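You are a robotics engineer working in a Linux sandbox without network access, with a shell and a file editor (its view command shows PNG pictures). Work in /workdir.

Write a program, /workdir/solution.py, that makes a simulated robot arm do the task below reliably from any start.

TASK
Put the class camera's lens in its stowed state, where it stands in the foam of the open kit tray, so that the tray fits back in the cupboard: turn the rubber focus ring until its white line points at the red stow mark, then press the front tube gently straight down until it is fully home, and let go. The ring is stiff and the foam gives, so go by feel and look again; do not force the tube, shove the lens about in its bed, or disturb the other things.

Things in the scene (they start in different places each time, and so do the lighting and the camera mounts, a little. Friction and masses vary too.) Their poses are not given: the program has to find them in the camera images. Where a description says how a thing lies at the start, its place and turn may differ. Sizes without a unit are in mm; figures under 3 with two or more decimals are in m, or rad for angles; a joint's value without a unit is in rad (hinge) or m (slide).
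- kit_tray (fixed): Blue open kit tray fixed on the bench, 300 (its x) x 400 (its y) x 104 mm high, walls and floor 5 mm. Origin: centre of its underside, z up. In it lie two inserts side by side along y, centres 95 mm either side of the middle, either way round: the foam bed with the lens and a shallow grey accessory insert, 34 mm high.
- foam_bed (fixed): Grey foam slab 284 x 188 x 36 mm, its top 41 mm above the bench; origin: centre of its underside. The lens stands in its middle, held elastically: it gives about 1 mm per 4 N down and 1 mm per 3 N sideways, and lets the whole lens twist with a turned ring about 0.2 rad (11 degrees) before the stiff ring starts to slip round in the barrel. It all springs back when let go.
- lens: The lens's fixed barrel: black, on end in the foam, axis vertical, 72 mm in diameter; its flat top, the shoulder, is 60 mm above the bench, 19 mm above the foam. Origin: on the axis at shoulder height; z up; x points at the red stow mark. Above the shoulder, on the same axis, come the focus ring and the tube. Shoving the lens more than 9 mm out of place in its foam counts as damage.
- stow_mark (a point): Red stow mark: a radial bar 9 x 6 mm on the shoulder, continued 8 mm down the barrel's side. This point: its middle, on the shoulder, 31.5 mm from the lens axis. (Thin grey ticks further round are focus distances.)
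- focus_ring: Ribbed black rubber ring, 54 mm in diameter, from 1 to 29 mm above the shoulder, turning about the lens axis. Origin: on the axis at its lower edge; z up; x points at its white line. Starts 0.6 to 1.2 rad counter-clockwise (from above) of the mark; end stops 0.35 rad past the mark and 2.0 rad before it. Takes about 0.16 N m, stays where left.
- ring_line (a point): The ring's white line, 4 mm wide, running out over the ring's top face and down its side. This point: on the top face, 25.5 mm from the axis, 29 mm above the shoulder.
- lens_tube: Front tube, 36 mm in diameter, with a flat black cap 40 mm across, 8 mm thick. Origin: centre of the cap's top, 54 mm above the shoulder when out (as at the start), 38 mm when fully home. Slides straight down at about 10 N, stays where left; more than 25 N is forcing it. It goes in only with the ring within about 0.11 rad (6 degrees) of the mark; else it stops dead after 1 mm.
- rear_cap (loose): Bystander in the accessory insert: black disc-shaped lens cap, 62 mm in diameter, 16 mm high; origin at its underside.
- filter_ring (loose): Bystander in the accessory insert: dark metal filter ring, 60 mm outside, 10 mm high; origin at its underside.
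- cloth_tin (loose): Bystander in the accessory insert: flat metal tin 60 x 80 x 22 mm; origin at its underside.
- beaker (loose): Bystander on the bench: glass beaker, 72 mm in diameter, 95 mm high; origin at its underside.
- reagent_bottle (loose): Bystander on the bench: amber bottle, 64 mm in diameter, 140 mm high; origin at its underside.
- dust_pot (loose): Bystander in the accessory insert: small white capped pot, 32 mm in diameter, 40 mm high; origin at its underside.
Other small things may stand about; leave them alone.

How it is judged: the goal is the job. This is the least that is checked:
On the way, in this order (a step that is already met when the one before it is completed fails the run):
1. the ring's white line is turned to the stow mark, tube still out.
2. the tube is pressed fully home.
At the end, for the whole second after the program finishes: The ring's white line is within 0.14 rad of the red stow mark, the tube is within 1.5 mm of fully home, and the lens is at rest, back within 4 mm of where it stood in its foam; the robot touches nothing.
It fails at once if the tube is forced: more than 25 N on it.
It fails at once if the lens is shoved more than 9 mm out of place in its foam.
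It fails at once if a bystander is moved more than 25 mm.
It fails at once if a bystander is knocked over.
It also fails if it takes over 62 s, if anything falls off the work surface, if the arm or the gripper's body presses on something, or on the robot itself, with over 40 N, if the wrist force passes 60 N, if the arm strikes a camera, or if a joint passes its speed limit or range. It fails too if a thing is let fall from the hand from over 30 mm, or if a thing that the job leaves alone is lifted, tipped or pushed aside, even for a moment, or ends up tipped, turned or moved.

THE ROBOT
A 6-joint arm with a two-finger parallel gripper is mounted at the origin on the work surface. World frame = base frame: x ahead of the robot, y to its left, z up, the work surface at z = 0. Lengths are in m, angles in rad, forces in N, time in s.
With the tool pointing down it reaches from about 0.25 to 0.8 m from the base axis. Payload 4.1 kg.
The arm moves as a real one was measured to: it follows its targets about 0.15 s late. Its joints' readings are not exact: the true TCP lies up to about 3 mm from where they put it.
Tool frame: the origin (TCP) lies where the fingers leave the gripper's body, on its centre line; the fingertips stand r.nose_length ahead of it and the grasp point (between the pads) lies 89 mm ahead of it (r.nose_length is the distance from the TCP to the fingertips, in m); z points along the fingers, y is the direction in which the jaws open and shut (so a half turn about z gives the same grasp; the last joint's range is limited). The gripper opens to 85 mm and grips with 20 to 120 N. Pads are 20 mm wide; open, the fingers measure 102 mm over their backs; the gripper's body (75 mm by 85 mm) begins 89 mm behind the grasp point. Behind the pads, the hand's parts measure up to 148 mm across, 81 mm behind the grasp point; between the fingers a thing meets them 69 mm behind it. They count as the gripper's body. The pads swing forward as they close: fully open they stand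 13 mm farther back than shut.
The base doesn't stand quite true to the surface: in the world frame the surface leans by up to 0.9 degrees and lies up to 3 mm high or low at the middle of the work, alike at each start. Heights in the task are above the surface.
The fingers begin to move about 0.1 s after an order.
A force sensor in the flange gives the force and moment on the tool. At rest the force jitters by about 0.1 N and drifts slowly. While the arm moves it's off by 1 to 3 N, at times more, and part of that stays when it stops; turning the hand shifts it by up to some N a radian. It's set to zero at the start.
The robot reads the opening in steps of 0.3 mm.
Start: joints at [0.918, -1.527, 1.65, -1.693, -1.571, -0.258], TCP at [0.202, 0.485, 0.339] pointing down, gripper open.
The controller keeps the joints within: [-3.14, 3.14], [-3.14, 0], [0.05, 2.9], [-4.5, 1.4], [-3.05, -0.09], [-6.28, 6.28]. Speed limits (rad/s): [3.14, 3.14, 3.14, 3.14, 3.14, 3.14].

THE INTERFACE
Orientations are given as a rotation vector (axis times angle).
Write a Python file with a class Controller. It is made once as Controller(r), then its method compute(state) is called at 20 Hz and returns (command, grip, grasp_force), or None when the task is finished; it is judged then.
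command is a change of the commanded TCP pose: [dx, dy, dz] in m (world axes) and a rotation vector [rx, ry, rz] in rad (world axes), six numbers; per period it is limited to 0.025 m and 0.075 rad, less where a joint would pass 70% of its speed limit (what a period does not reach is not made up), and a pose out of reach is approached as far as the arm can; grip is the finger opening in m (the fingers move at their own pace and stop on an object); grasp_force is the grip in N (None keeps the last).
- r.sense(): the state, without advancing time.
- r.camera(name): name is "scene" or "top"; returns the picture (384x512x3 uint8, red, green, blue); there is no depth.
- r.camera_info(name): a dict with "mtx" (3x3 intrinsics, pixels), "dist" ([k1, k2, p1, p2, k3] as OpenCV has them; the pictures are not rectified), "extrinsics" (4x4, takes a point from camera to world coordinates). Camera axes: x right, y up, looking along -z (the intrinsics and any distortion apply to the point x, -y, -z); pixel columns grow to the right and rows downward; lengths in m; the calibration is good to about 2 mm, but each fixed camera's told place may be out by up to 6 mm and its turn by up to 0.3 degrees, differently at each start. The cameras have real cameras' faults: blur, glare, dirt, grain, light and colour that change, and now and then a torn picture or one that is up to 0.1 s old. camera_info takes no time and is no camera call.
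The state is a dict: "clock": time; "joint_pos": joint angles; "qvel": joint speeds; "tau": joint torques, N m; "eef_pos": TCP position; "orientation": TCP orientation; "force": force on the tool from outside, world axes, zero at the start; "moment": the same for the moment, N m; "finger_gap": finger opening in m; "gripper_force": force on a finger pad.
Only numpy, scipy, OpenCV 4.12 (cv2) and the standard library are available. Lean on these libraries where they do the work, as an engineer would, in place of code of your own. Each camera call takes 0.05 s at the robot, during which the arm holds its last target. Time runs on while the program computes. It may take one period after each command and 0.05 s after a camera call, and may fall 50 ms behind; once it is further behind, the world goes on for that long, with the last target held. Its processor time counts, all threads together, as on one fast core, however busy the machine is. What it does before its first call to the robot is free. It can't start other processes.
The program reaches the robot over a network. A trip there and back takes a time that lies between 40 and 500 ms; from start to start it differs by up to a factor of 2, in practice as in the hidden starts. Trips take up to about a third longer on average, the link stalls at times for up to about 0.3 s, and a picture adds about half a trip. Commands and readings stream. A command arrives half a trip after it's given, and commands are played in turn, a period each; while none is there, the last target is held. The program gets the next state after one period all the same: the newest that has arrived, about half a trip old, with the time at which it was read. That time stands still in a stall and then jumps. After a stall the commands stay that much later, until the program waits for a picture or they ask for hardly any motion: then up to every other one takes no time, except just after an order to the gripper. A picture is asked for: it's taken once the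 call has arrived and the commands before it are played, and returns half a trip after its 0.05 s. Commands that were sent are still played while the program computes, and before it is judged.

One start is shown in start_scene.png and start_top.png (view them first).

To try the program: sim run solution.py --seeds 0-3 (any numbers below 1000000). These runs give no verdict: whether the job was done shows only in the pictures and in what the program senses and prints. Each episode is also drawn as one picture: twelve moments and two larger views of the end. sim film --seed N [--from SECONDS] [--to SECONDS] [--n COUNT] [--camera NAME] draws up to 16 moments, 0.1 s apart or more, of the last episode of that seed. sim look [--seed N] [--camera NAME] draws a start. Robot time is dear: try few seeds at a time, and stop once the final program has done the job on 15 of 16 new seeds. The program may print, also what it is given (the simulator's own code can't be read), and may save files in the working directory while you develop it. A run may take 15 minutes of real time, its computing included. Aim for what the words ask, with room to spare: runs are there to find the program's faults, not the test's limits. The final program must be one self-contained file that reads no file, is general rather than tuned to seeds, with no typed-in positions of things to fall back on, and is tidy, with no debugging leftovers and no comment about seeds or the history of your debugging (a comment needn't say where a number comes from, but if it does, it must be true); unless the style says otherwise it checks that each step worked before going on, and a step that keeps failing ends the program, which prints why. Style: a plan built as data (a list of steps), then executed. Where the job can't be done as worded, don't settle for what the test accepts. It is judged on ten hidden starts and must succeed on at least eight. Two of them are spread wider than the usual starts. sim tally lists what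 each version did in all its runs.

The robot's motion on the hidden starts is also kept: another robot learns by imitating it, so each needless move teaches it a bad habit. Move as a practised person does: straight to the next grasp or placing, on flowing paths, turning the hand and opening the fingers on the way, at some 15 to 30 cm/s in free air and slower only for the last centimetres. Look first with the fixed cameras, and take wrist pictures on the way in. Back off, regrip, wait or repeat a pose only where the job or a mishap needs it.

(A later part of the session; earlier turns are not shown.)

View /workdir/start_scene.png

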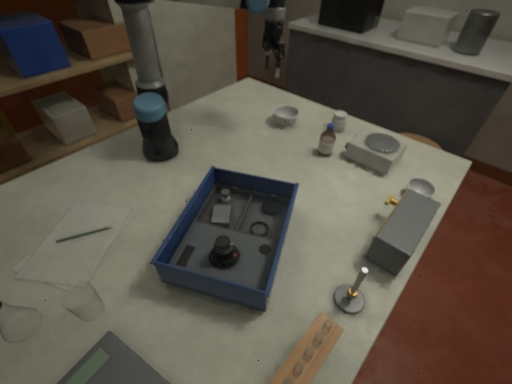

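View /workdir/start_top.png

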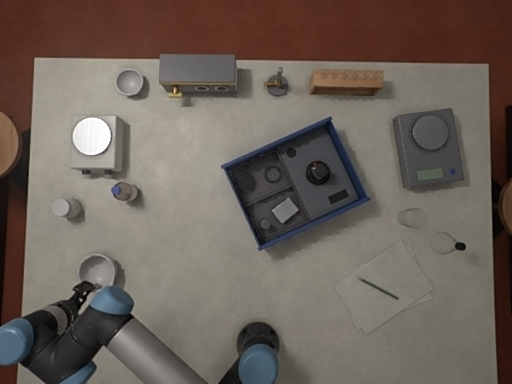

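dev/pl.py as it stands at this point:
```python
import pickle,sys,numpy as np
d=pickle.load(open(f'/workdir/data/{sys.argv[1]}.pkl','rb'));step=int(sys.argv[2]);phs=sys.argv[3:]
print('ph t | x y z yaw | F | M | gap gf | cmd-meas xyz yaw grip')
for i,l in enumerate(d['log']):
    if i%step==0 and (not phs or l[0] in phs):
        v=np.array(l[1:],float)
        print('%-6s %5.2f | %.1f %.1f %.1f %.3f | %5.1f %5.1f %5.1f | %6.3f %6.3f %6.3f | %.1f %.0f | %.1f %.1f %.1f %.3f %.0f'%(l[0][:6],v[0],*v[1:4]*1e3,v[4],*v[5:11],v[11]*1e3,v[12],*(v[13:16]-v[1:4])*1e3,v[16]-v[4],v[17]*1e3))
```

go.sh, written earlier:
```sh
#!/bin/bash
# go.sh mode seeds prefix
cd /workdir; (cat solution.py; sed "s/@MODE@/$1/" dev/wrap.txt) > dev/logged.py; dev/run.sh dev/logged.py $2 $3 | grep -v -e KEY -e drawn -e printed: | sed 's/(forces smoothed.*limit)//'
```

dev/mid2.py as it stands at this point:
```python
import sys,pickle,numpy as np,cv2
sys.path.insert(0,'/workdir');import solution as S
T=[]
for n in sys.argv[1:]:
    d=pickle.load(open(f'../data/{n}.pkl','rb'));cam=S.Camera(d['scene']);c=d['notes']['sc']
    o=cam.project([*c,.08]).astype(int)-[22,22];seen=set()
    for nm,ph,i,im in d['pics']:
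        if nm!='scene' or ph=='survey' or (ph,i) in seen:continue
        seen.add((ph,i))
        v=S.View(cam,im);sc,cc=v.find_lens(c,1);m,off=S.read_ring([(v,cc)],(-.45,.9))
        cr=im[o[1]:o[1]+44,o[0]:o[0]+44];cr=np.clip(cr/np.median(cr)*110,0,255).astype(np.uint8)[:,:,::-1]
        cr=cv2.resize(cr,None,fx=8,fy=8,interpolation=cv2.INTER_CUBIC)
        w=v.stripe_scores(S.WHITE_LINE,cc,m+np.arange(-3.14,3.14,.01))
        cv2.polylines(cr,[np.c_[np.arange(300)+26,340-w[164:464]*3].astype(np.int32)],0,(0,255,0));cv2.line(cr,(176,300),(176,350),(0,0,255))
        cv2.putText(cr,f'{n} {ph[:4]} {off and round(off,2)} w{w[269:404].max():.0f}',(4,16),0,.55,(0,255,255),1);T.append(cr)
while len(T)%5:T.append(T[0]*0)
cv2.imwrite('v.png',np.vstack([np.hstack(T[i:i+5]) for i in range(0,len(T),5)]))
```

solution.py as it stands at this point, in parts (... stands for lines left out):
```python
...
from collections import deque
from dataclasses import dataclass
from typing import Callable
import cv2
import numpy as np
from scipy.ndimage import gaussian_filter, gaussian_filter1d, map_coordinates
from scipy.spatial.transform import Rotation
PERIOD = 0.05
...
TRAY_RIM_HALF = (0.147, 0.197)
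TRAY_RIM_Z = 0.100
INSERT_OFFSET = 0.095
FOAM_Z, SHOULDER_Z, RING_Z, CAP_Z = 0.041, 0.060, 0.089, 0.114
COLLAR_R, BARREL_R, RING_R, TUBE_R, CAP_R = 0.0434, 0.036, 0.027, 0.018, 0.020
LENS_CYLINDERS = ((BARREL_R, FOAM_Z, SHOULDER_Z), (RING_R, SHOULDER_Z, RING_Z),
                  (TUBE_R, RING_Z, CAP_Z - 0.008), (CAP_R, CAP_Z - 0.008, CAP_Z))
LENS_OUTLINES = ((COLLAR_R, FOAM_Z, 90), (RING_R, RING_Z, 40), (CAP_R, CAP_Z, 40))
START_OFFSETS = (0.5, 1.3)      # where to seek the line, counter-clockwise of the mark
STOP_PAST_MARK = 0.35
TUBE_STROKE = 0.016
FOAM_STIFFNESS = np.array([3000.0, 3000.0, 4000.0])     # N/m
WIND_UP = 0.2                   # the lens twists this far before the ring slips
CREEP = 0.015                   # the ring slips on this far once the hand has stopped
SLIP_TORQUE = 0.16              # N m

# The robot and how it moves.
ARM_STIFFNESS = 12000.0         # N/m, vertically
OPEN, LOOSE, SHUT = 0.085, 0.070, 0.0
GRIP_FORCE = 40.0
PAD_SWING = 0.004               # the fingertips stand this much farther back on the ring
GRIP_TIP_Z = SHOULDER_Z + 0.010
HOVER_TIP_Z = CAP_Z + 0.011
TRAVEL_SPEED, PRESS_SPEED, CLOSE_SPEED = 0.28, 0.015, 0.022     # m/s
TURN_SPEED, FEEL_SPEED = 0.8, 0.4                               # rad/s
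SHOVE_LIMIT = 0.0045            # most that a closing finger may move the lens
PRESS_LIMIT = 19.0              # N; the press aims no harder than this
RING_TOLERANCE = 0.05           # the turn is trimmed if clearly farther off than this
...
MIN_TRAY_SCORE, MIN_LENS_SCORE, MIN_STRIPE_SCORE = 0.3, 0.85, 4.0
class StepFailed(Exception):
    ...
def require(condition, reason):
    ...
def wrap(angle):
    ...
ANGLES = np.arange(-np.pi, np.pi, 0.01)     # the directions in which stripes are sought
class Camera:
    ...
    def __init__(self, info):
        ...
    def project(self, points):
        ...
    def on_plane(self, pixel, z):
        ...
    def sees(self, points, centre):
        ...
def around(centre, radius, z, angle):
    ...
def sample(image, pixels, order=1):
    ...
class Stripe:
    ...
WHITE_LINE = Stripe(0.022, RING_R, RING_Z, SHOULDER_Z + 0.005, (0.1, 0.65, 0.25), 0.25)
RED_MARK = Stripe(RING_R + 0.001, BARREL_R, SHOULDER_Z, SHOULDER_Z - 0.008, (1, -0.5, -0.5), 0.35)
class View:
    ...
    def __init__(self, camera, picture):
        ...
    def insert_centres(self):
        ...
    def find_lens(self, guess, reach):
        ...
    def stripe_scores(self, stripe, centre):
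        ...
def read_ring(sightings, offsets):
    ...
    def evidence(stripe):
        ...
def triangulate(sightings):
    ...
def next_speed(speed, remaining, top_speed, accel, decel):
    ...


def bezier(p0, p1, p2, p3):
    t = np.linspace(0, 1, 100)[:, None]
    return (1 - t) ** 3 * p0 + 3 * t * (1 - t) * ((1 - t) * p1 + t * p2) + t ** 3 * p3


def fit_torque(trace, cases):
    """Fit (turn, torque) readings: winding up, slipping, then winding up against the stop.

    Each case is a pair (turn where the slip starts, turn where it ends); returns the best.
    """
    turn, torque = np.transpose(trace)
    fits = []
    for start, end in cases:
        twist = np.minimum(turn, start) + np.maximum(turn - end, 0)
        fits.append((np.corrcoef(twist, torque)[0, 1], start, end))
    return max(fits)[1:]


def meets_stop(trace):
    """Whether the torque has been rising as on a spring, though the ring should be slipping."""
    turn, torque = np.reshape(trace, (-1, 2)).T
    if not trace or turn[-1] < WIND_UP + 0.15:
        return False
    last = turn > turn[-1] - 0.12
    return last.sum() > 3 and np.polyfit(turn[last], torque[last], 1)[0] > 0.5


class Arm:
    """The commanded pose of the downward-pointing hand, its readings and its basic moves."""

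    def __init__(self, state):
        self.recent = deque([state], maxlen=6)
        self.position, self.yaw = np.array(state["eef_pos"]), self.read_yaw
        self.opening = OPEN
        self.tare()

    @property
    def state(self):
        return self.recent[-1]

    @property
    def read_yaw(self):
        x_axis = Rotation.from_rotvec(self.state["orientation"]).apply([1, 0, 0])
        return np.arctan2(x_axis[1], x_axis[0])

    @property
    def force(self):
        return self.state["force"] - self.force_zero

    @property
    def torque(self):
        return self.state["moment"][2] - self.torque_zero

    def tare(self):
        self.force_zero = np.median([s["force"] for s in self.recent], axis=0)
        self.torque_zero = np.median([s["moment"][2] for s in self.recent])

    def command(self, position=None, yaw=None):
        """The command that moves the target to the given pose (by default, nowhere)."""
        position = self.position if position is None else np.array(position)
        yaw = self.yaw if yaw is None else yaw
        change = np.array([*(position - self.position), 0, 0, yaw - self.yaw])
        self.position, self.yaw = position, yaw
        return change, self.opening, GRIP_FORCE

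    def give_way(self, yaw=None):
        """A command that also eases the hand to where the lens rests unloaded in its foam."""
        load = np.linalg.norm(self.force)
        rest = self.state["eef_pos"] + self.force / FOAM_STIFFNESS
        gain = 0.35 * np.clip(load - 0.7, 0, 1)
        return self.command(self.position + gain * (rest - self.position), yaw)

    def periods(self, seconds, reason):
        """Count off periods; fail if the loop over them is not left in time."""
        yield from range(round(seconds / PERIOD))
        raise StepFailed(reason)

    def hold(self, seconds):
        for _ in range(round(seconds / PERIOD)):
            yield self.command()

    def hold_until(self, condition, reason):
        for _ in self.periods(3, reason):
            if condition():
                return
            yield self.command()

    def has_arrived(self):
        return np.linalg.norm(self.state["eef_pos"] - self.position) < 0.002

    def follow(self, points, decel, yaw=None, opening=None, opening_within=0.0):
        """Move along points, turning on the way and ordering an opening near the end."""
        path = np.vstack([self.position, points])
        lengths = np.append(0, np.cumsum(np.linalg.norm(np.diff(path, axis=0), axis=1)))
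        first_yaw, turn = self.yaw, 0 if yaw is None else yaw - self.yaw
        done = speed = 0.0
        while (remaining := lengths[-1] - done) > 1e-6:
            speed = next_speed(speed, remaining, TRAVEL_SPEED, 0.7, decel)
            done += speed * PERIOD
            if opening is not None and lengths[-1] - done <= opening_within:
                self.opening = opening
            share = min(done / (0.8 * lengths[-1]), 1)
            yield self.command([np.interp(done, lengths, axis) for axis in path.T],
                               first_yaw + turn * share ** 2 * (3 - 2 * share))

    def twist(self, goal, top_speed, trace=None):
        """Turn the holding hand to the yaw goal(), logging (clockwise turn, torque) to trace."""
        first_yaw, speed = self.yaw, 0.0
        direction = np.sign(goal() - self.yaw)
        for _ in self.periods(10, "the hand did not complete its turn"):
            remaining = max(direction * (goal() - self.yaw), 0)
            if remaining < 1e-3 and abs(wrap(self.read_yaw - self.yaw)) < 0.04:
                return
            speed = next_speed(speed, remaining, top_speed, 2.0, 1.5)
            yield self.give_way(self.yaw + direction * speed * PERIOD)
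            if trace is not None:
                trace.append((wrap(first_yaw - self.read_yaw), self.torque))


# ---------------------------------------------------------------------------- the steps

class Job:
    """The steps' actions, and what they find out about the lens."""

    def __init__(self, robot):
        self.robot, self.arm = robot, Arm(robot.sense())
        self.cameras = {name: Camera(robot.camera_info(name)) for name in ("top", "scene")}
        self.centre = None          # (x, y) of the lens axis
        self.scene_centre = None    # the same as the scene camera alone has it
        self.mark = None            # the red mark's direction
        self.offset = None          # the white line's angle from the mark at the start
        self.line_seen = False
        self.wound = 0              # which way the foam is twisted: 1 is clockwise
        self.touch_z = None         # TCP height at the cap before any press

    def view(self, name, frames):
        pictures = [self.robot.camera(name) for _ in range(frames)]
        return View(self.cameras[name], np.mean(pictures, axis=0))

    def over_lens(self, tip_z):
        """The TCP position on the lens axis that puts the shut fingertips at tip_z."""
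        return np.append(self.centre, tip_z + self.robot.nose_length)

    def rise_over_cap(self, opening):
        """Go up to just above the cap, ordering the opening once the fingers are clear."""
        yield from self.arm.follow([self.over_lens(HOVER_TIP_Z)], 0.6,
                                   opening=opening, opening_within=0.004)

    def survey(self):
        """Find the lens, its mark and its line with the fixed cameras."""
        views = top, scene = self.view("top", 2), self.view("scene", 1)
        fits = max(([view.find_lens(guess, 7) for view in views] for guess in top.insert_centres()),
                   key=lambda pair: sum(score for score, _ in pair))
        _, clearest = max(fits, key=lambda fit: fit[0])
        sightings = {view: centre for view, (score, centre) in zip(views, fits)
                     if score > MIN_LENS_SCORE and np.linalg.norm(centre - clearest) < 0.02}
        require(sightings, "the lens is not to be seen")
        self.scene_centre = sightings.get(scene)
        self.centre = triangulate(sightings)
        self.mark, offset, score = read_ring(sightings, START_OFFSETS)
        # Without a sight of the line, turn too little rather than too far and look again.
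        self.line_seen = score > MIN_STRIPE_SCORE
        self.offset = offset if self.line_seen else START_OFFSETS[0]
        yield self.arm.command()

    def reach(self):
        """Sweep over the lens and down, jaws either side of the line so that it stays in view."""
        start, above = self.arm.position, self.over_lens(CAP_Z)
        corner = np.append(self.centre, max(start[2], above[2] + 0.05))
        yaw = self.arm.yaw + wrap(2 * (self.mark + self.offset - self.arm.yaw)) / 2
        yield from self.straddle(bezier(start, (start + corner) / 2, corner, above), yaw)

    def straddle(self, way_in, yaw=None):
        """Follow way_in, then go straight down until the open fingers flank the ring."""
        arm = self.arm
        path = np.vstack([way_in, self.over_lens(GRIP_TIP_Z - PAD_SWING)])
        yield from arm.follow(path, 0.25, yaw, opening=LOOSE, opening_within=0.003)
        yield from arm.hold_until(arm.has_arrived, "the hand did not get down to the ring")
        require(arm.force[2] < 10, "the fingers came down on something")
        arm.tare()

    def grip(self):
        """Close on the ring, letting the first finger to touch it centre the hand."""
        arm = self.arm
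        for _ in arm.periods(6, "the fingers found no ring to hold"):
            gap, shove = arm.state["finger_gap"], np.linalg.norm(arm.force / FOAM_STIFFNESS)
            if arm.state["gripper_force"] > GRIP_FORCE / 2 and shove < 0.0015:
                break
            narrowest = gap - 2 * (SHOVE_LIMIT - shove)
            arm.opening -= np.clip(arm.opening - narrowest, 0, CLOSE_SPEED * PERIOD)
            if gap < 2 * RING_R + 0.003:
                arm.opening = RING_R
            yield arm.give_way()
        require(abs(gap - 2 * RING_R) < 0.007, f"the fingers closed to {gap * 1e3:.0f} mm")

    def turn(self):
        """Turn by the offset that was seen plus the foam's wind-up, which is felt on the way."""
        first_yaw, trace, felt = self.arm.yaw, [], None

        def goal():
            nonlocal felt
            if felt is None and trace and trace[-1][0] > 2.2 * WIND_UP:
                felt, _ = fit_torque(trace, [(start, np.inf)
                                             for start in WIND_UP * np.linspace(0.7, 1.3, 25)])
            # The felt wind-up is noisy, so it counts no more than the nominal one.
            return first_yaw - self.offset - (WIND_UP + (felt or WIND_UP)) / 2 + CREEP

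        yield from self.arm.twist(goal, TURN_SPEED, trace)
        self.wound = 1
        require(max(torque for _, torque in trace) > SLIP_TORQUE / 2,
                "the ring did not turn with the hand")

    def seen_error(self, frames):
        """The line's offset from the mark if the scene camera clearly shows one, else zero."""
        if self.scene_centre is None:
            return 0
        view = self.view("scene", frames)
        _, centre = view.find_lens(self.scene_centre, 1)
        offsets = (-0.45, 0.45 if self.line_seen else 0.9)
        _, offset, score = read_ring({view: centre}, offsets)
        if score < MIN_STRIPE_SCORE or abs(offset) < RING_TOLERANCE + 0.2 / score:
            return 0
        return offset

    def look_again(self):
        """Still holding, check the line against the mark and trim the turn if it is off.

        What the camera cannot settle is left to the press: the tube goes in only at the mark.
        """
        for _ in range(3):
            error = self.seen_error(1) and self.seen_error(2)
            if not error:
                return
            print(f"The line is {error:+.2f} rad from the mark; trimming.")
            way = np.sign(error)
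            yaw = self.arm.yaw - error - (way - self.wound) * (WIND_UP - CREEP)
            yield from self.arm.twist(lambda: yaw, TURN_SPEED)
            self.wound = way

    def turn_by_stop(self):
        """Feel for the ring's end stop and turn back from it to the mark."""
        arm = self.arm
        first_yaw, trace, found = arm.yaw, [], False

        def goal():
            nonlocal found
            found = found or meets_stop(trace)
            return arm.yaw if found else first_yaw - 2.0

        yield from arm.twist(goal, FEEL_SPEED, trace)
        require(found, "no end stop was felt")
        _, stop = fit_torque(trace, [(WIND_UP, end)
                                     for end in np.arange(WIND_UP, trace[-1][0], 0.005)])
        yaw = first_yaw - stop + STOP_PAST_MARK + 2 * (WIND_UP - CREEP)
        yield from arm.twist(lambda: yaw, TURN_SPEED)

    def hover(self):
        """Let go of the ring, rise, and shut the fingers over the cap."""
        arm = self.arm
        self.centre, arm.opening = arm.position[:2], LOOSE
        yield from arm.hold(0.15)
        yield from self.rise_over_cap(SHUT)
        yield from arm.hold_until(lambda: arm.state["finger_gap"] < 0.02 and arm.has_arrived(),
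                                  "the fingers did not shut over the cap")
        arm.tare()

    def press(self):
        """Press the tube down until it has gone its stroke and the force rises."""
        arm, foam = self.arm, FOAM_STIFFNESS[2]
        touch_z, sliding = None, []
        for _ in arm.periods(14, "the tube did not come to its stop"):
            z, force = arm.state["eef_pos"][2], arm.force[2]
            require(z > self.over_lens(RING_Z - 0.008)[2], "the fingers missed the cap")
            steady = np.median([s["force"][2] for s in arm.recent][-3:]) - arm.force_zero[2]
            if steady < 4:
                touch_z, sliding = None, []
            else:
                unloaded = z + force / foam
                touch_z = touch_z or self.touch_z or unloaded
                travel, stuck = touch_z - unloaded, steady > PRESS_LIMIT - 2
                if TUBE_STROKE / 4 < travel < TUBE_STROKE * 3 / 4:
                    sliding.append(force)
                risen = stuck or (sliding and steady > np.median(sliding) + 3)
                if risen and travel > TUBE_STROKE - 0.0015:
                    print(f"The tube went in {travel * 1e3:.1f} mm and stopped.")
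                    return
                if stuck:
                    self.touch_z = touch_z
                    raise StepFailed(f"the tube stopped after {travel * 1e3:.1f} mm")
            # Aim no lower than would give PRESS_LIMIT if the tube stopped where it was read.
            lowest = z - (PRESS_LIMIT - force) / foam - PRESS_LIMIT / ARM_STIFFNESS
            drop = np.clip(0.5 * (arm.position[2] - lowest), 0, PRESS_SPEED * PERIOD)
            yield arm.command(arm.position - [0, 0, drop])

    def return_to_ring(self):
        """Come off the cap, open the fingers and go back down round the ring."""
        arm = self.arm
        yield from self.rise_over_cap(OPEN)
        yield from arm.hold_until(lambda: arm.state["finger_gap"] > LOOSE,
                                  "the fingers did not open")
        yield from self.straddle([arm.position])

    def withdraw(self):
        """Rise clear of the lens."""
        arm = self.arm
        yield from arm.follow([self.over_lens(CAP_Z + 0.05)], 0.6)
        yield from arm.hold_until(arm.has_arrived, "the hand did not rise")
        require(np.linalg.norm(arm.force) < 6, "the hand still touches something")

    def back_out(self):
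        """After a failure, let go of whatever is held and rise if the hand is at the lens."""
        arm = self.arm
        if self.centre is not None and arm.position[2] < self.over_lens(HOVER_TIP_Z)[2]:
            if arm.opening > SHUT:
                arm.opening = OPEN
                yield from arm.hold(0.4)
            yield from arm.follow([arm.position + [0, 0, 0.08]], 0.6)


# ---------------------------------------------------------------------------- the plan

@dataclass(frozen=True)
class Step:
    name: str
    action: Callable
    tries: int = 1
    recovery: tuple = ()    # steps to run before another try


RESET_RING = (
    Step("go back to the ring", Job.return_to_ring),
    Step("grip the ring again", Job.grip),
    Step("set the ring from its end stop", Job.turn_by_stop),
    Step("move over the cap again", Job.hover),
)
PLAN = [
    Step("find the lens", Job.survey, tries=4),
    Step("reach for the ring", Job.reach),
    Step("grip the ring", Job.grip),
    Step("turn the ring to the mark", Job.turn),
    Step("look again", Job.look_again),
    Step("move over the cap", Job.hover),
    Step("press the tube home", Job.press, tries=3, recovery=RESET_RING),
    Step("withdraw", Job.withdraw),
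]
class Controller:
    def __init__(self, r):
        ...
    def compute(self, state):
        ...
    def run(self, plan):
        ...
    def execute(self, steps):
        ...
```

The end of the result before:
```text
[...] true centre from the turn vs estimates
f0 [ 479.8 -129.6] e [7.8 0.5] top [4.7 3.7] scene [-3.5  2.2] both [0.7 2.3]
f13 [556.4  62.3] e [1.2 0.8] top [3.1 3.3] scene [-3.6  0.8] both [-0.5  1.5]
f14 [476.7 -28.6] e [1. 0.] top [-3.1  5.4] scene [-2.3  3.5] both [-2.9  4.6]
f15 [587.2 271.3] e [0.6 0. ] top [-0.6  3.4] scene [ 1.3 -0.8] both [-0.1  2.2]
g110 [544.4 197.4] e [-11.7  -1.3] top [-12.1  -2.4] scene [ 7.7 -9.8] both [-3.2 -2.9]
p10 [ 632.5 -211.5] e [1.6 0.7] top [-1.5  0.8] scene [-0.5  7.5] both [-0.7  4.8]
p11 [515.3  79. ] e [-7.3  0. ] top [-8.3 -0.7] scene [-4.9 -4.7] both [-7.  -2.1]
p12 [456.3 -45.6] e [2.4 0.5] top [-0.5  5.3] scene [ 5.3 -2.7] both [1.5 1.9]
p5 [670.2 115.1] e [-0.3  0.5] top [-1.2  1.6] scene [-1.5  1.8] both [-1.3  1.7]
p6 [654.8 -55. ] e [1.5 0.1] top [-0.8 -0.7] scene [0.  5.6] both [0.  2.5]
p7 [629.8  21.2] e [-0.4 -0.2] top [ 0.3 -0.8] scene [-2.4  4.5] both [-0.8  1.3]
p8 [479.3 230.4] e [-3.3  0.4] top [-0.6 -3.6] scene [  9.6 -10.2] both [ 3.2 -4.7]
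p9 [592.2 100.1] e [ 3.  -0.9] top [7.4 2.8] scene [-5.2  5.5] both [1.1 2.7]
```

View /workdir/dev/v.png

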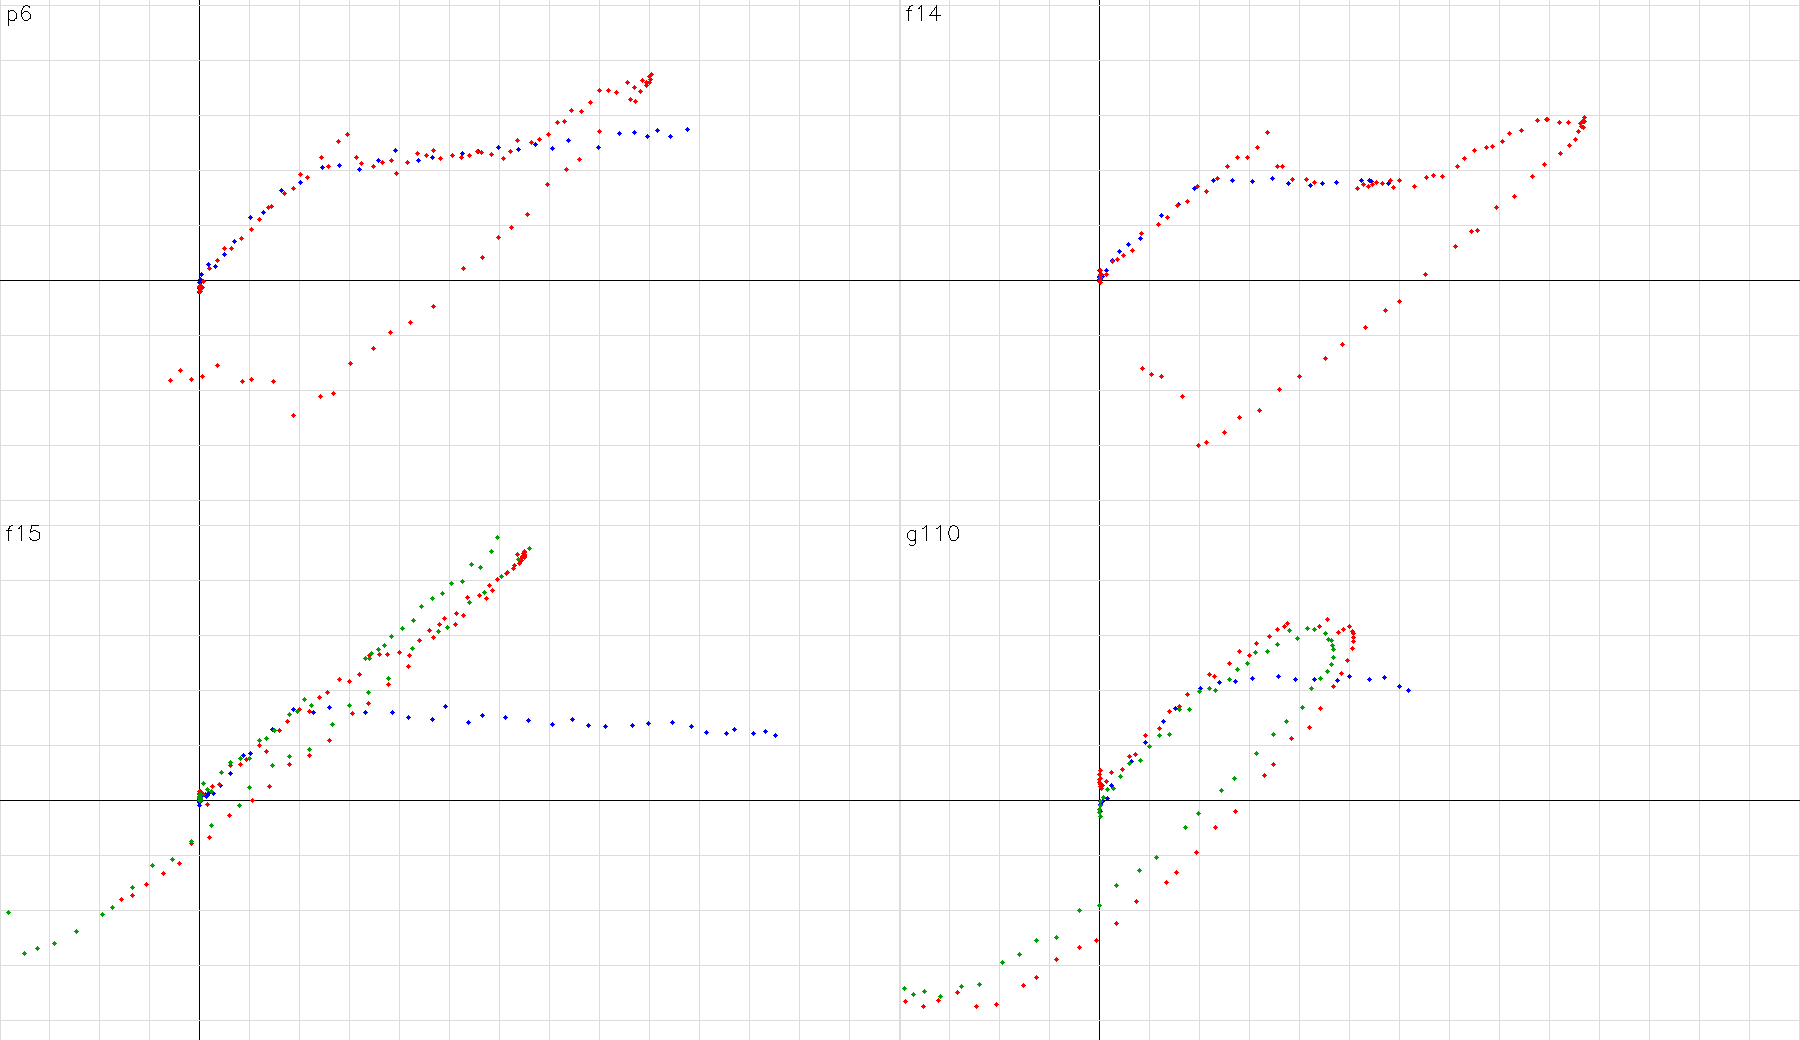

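```bash
cd /workdir; python3 - <<'E'
t=open('/workdir/solution.py').read()
def rep(a,b):
    global t
    assert t.count(a)==1,a
    t=t.replace(a,b)
def between(a,b,new):
    global t
    i=t.index(a);j=t.index(b,i);t=t[:i]+new+t[j:]
rep("SLIP_TORQUE = 0.16              # N m\n","""SLIP_TORQUE = 0.16              # N m
STOP_TORQUE = 0.47              # more than the ring takes even with a blocked tube dragging on it
TWIST_STIFFNESS = SLIP_TORQUE / WIND_UP
""")
between("def fit_torque","class Arm",'''def felt_wind_up(trace):
    """The turn at which the torque stopped rising because the ring began to slip."""
    turn, torque, _, _ = np.transpose(trace)
    return max(WIND_UP * np.linspace(0.7, 1.3, 25),
               key=lambda knee: np.corrcoef(np.minimum(turn, knee), torque)[0, 1])


def felt_axis(trace):
    """The lens axis: the centre of the circle on which an off-centre hand was led round."""
    turn, _, x, y = np.transpose(trace)
    terms = np.column_stack([np.ones_like(turn), np.exp(-1j * turn)])
    centre = np.linalg.lstsq(terms, x + 1j * y, rcond=None)[0][0]
    return np.array([centre.real, centre.imag])


''')
rep('''    def tare(self):''','''    @property
    def rest_position(self):
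        """Where the hand would be if the lens that it holds were not pushed in its foam."""
        return self.state["eef_pos"] + self.force / FOAM_STIFFNESS

    @property
    def rest_yaw(self):
        """The hand's yaw at which the lens that it holds would not be twisted in its foam."""
        return self.yaw + wrap(self.read_yaw - self.yaw) + self.torque / TWIST_STIFFNESS

    def tare(self):''')
between('        """A command that also eases','    def periods','''        """A command that also eases the hand towards its rest position."""
        gain = 0.35 * np.clip(np.linalg.norm(self.force) - 0.7, 0, 1)
        return self.command(self.position + gain * (self.rest_position - self.position), yaw)

''')
rep('''"""Turn the holding hand to the yaw goal(), logging (clockwise turn, torque) to trace."""''','''"""Turn the holding hand to the yaw goal().

        Each reading is added to trace as (clockwise turn, torque, rest x, rest y).
        """''')
rep("                trace.append((wrap(first_yaw - self.read_yaw), self.torque))","""                trace.append((wrap(first_yaw - self.read_yaw), self.torque,
                              *self.rest_position[:2]))""")
rep("view.find_lens(guess, 7)","view.find_lens(guess, 8)")
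rep("        _, clearest = max(fits, key=lambda fit: fit[0])\n","")
rep(" and np.linalg.norm(centre - clearest) < 0.02}","}")
between("        self.mark, offset, score = read_ring","        yield self.arm.command()",'''        self.mark, self.offset, score = read_ring(sightings, START_OFFSETS)
        self.line_seen = score > MIN_STRIPE_SCORE
''')
rep("        self.line_seen = False\n","        self.line_seen = False      # whether that angle was read clearly\n")
between("                felt, _ = fit_torque","            # The felt","                felt = felt_wind_up(trace)\n")
between("        self.wound = 1\n","    def seen_error",'''        require(max(reading[1] for reading in trace) > SLIP_TORQUE / 2,
                "the ring did not turn with the hand")
        self.centre, self.wound = felt_axis(trace), 1

''')
between('        """Feel for the ring\'s end stop','    def hover','''        """Turn the ring against its end stop, then back from there to the mark."""
        arm = self.arm
        yield from arm.twist(lambda: arm.rest_yaw - STOP_TORQUE / TWIST_STIFFNESS, FEEL_SPEED)
        stop_yaw = arm.rest_yaw

        def goal():
            nonlocal stop_yaw
            if arm.torque > 0:      # the less the foam is wound, the truer the estimate
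                stop_yaw = arm.rest_yaw
            return stop_yaw + STOP_PAST_MARK + WIND_UP - CREEP

        yield from arm.twist(goal, TURN_SPEED)
        self.wound = -1

''')
rep("self.centre, arm.opening = arm.position[:2], LOOSE","arm.opening = LOOSE")
rep('''    Step("move over the cap again"''','''    Step("look once more", Job.look_again),
    Step("move over the cap again"''')
open('/workdir/solution.py','w').write(t)
w=open('/workdir/dev/wrap.txt').read()
w=w.replace("if 'blind' in OPT: PLAN[:]=[s for s in PLAN if s.name!='look again']","if 'blind' in OPT: Job.seen_error=(lambda f:lambda s,n:f(s,n)*0)(Job.seen_error)")
open('/workdir/dev/wrap.txt','w').write(w)
E
awk 'length>100' solution.py; cd dev; ./go.sh none 110 h & wait; ./go.sh ang:-0.45,blind:1 110 i; ./go.sh ang:0.3,blind:1,lag:6 15 i; ./go.sh ang:-0.18,blind:1 6 i;
```

```text
seed 110: ran (14.02 s, 0.22 s of it while the program computed)
  peaks : {'wrist_N': 16.6, 'joint_speed': 0.25}
      read: offset 0.97 score 6.9
      read: offset -0.02 score 13.3
      centre error [2.8 2.5]
    The tube went in 16.3 mm and stopped.
    Done: the lens is stowed.
      max shove mm 1.6
      press: median F 9.4 max 12.5 touch z 218.3 low 199.7
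       survey@0.0 reach@0.8 grip@3.7 turn@4.8 look_again@6.7 hover@6.7 press@8.2 withdraw@11.6
1 run
seed 110: ran (25.75 s, 0.22 s of it while the program computed)
  peaks : {'wrist_N': 17.8, 'joint_speed': 0.25}
      read: offset 0.97 score 6.9
      read: offset 0.45 score 3.5
      centre error [3.2 2.8]
    Trying again to press the tube home: the tube stopped after 2.1 mm
      read: offset -0.26 score 6.8
      centre error [3.2 2.8]
    The tube went in 16.2 mm and stopped.
    Done: the lens is stowed.
      max shove mm 1.6
      press: median F 9.9 max 17.1 touch z 218.2 low 199.8
       survey@0.0 spoil@0.8 reach@0.9 grip@3.8 turn@4.8 look_again@6.2 hover@6.2 press@7.7 return_to_ring@9.6 grip@11.6 turn_by_stop@12.7 look_again@18.6 hover@18.6 press@20.1 withdraw@23.4
1 run
seed 15: ran (33.93 s, 0.23 s of it while the program computed)
  peaks : {'wrist_N': 17.54, 'joint_speed': 0.25}
      read: offset 0.72 score 16.8
      read: offset -0.28 score 26.0
      centre error [ 0.6 -2. ]
    Trying again to press the tube home: the tube stopped after 2.2 mm
      read: offset -0.07 score 11.3
      centre error [ 0.6 -2. ]
    The tube went in 16.3 mm and stopped.
    Done: the lens is stowed.
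      max shove mm 1.6
      press: median F 10.5 max 17.3 touch z 218.3 low 199.9
       survey@0.0 spoil@0.0 reach@0.0 grip@3.8 turn@5.5 look_again@8.1 hover@8.1 press@10.0 return_to_ring@13.9 grip@16.4 turn_by_stop@18.2 look_again@23.0 hover@23.0 press@24.8 withdraw@31.0
1 run
seed 6: ran (17.76 s, 0.28 s of it while the program computed)
  peaks : {'wrist_N': 16.95, 'joint_speed': 0.25}
      read: offset 0.80 score 13.1
      read: offset 0.19 score 7.5
      centre error [-0.2 -2.2]
    The tube went in 16.4 mm and stopped.
    Done: the lens is stowed.
      max shove mm 1.8
      press: median F 13.3 max 16.9 touch z 221.1 low 201.8
       survey@0.0 spoil@0.9 reach@0.9 grip@5.0 turn@6.3 look_again@8.1 hover@8.1 press@9.6 withdraw@15.3
1 run
```

```bash
cd /workdir/dev; sed -i 's/S.read_ring(\[(v,cc)\],(-.45,.9))/S.read_ring({v:cc},(-.45,.45))[:2]/; s/w=v.stripe_scores(S.WHITE_LINE,cc,m+np.arange(-3.14,3.14,.01))/w=np.roll(v.stripe_scores(S.WHITE_LINE,cc),-int(round(m*100)))/' mid2.py; python3 mid2.py i110 i15 i6; sim film --seed 6 --from 9 --to 17.7 --n 4 --camera scene; python3 pl.py i6 4 press | cut -c1-90 | head -20;  python3 pl.py i110 4 turn_by_stop | cut -c1-90; ls -t ../pics | head -3
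```

View /workdir/dev/v.png

```text
picture: /workdir/dev/pics/part_0_6.png
ph t | x y z yaw | F | M | gap gf | cmd-meas xyz yaw grip
press   9.68 | 654.6 -54.7 232.6 -0.307 |  -0.0   0.0   0.3 | -0.106 -0.058  0.005 | 9.1 0
press   9.89 | 654.6 -54.7 232.7 -0.307 |  -0.2   0.1   0.2 | -0.109 -0.051 -0.004 | 0.0 0
press  10.08 | 654.6 -54.7 230.6 -0.307 |  -0.2   0.8   1.1 | -0.101 -0.021 -0.036 | 0.0 0
press  10.30 | 654.6 -54.7 227.5 -0.307 |   0.0  -0.0   0.7 | -0.116 -0.033 -0.017 | 0.0 0
press  10.48 | 654.6 -54.7 224.8 -0.307 |  -0.1   0.8   0.9 | -0.104 -0.030 -0.020 | 0.0 0
press  10.69 | 654.6 -54.7 221.8 -0.307 |  -1.1   0.1   2.5 | -0.120  0.018 -0.029 | 0.0 1
press  10.90 | 654.8 -54.7 220.3 -0.307 |  -1.4   0.1   7.8 | -0.064  0.219 -0.024 | 0.0 3
press  11.08 | 654.8 -54.7 218.7 -0.307 |  -1.5   0.4  10.0 | -0.043  0.326 -0.010 | 0.0 5
press  11.30 | 654.8 -54.8 217.0 -0.306 |  -1.7   0.3  10.8 | -0.037  0.344 -0.008 | 0.0 5
press  11.49 | 654.9 -54.8 215.8 -0.307 |  -1.7   0.8  13.6 | -0.008  0.438 -0.002 | 0.0 6
press  11.69 | 654.9 -54.8 214.9 -0.306 |  -1.7   0.1  14.5 |  0.012  0.486 -0.004 | 0.0 7
press  11.89 | 655.0 -54.8 214.2 -0.306 |  -2.3   0.9  14.1 |  0.033  0.487 -0.011 | 0.0 7
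press  12.09 | 654.9 -54.7 213.5 -0.306 |  -2.4   0.7  13.7 |  0.023  0.478 -0.018 | 0.0 7
press  12.22 | 654.9 -54.8 213.0 -0.307 |  -2.3   0.7  13.6 |  0.021  0.468 -0.023 | 0.0 6
press  12.49 | 654.9 -54.8 212.0 -0.307 |  -1.9   0.3  13.6 | -0.003  0.450 -0.005 | 0.0 6
press  12.70 | 654.9 -54.8 211.5 -0.307 |  -2.1   0.4  13.3 | -0.001  0.435 -0.004 | 0.0 6
press  12.89 | 655.0 -54.7 210.7 -0.306 |  -1.7   0.8  13.0 |  0.018  0.422 -0.018 | 0.0 6
press  13.10 | 654.9 -54.7 209.9 -0.306 |  -1.8   0.3  12.9 |  0.015  0.418  0.001 | 0.0 6
press  13.27 | 655.0 -54.8 209.2 -0.307 |  -1.9   0.7  13.2 |  0.003  0.405 -0.000 | 0.0 6
ph t | x y z yaw | F | M | gap gf | cmd-meas xyz yaw grip
turn_b 12.83 | 544.7 196.8 174.4 -0.192 |  -0.4  -1.9   3.6 | -0.462  0.138 -0.000 | 50.5 
turn_b 13.03 | 544.7 196.3 174.6 -0.193 |  -0.4  -1.0   2.6 | -0.154  0.060  0.007 | 50.5 
turn_b 13.22 | 544.6 196.2 175.0 -0.227 |  -0.0  -0.2   1.3 | -0.006 -0.021  0.045 | 50.5 
turn_b 13.41 | 544.6 196.1 175.2 -0.298 |  -0.1  -0.5  -0.2 |  0.111 -0.087  0.088 | 50.5 
turn_b 13.62 | 544.6 196.1 175.3 -0.384 |  -0.4   0.6   0.6 |  0.180 -0.152  0.148 | 50.5 
turn_b 13.83 | 544.5 196.1 175.3 -0.467 |  -0.5   1.6  -0.1 |  0.193 -0.195  0.199 | 50.5 
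turn_b 14.03 | 544.5 196.2 175.3 -0.547 |  -0.1   0.8  -0.2 |  0.219 -0.237  0.238 | 50.5 
turn_b 14.13 | 544.5 196.2 175.4 -0.587 |  -0.5   0.8  -0.9 |  0.158 -0.279  0.240 | 50.5 
turn_b 14.43 | 544.3 196.5 175.4 -0.704 |  -1.0   0.5  -0.3 |  0.152 -0.459  0.165 | 50.5 
turn_b 14.62 | 544.3 196.5 175.3 -0.784 |  -0.2   1.5  -0.1 |  0.117 -0.519  0.137 | 50.5 
turn_b 14.82 | 544.3 196.5 175.4 -0.864 |  -0.5   1.8   0.1 |  0.092 -0.611  0.123 | 50.5 
turn_b 15.02 | 544.3 196.7 175.4 -0.941 |  -1.3   1.4  -0.2 | -0.042 -0.679  0.128 | 50.5 
turn_b 15.23 | 544.2 196.9 175.4 -1.027 |   0.1   1.0  -0.9 | -0.168 -0.768  0.133 | 50.5 
turn_b 15.43 | 544.2 197.0 175.3 -1.107 |   0.3   0.7   0.1 | -0.262 -0.855  0.173 | 50.5 
turn_b 15.63 | 544.2 197.1 175.4 -1.187 |   0.2   1.5  -0.3 | -0.329 -0.876  0.199 | 50.5 
turn_b 15.83 | 544.2 197.1 175.4 -1.267 |  -0.1   1.0  -0.3 | -0.395 -0.921  0.208 | 50.5 
turn_b 16.03 | 544.3 197.2 175.4 -1.347 |   0.1   0.8  -0.2 | -0.528 -0.949  0.253 | 50.5 
turn_b 16.23 | 544.3 197.3 175.4 -1.427 |   0.5   0.2   0.0 | -0.619 -0.998  0.318 | 50.5 
turn_b 16.43 | 544.3 197.3 175.4 -1.507 |   0.1   1.1  -0.5 | -0.685 -1.032  0.377 | 50.5 
turn_b 16.63 | 544.4 197.4 175.4 -1.582 |  -0.2   1.2   0.3 | -0.789 -1.006  0.432 | 50.5 
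turn_b 16.83 | 544.5 197.5 175.4 -1.620 |  -0.5   1.8   0.0 | -0.903 -0.931  1.193 | 50.5 
turn_b 17.02 | 544.6 197.6 175.5 -1.616 |   0.2   1.0   0.1 | -0.952 -0.855  0.852 | 50.5 
turn_b 17.23 | 544.6 197.7 175.4 -1.543 |  -0.5  -0.0  -0.1 | -0.975 -0.805  0.385 | 50.5 
turn_b 17.43 | 544.6 197.8 175.4 -1.403 |  -0.0  -1.4  -1.1 | -0.918 -0.709  0.280 | 50.5 
turn_b 17.62 | 544.5 197.6 175.4 -1.244 |  -0.5  -0.4   0.5 | -0.814 -0.676  0.160 | 50.5 
turn_b 17.83 | 544.5 197.4 175.3 -1.078 |  -1.5  -0.3   0.3 | -0.650 -0.625  0.007 | 50.5 
turn_b 18.03 | 544.4 197.3 175.3 -0.918 |  -0.7  -0.8  -0.4 | -0.617 -0.532 -0.106 | 50.5 
turn_b 18.23 | 544.3 197.2 175.3 -0.759 |  -0.0  -1.6   0.8 | -0.523 -0.486 -0.223 | 50.5 
turn_b 18.43 | 544.3 197.0 175.3 -0.630 |  -1.0  -1.8   0.4 | -0.465 -0.466 -0.304 | 50.5 
film_51_6.png
film_50_15.png
film_49_110.png
```

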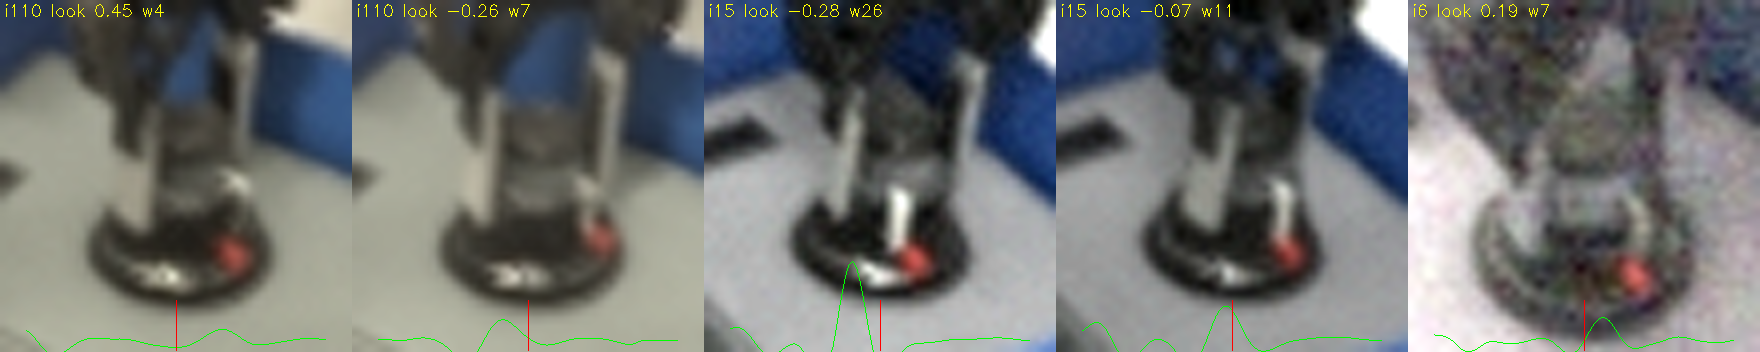

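```bash
cd /workdir; sed -i 's/^STOP_TORQUE = 0.47 /STOP_TORQUE = 0.40 /' solution.py; python3 - <<'E'
w=open('/workdir/dev/wrap.txt').read()
w=w.replace("PLAN[:]=tag(PLAN)","""def final(self):
    if self.scene_centre is not None:
        v=self.view('scene',3);print('  FINAL',end='');read_ring({v:self.scene_centre},(-.45,.45))
    yield self.arm.command()
PLAN.append(Step('final',final))
PLAN[:]=tag(PLAN)""")
open('/workdir/dev/wrap.txt','w').write(w)
E
cd dev; rm -rf pics; ./go.sh ang:-0.18,blind:1 6 i; ./go.sh ang:-0.45,blind:1 110 i; ./go.sh none 103 i; python3 mid2.py i6 i110 i103; python3 pl.py i110 3 turn_by_stop look_again hover | awk '{print $1,$2,$7,$15,$17}' | tail -42 | column -c 160
```

View /workdir/dev/v.png

```text
seed 6: ran (18.62 s, 0.28 s of it while the program computed)
  peaks : {'wrist_N': 16.95, 'joint_speed': 0.25}
      read: offset 0.80 score 13.1
      read: offset 0.19 score 7.5
      centre error [-0.2 -2.2]
    The tube went in 16.4 mm and stopped.
      FINAL  read: offset 0.15 score 16.6
    Done: the lens is stowed.
      max shove mm 1.8
      press: median F 13.3 max 16.9 touch z 221.1 low 201.8
       survey@0.0 spoil@0.9 reach@0.9 grip@5.0 turn@6.3 look_again@8.1 hover@8.1 press@9.6 withdraw@15.3 final@16.3
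1 run
seed 110: ran (26.3 s, 0.22 s of it while the program computed)
  peaks : {'wrist_N': 17.8, 'joint_speed': 0.25}
      read: offset 0.97 score 6.9
      read: offset 0.45 score 3.5
      centre error [3.2 2.8]
    Trying again to press the tube home: the tube stopped after 2.1 mm
      read: offset -0.19 score 4.5
      centre error [3.2 2.8]
    The tube went in 16.2 mm and stopped.
      FINAL  read: offset -0.10 score 17.5
    Done: the lens is stowed.
      max shove mm 1.6
      press: median F 9.7 max 17.1 touch z 218.2 low 199.7
       survey@0.0 spoil@0.8 reach@0.9 grip@3.8 turn@4.8 look_again@6.2 hover@6.2 press@7.7 return_to_ring@9.6 grip@11.6 turn_by_stop@12.7 look_again@18.4 hover@18.4 press@19.8 withdraw@23.2 final@24.2
1 run
seed 103: ran (18.12 s, 0.25 s of it while the program computed)
  peaks : {'wrist_N': 16.81, 'joint_speed': 0.25}
      read: offset 1.04 score 19.4
      read: offset -0.12 score 5.5
      read: offset -0.10 score 6.7
    The line is -0.10 rad from the mark; trimming.
      read: offset 0.06 score 3.7
      centre error [ 0.8 -2.5]
    The tube went in 16.4 mm and stopped.
      FINAL  read: offset 0.03 score 8.9
    Done: the lens is stowed.
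      max shove mm 1.7
      press: median F 9.5 max 13.0 touch z 220.8 low 202.3
       survey@0.0 reach@0.8 grip@4.7 turn@5.9 look_again@8.1 hover@10.0 press@11.5 withdraw@15.0 final@15.9
1 run
bash: column: command not found
```

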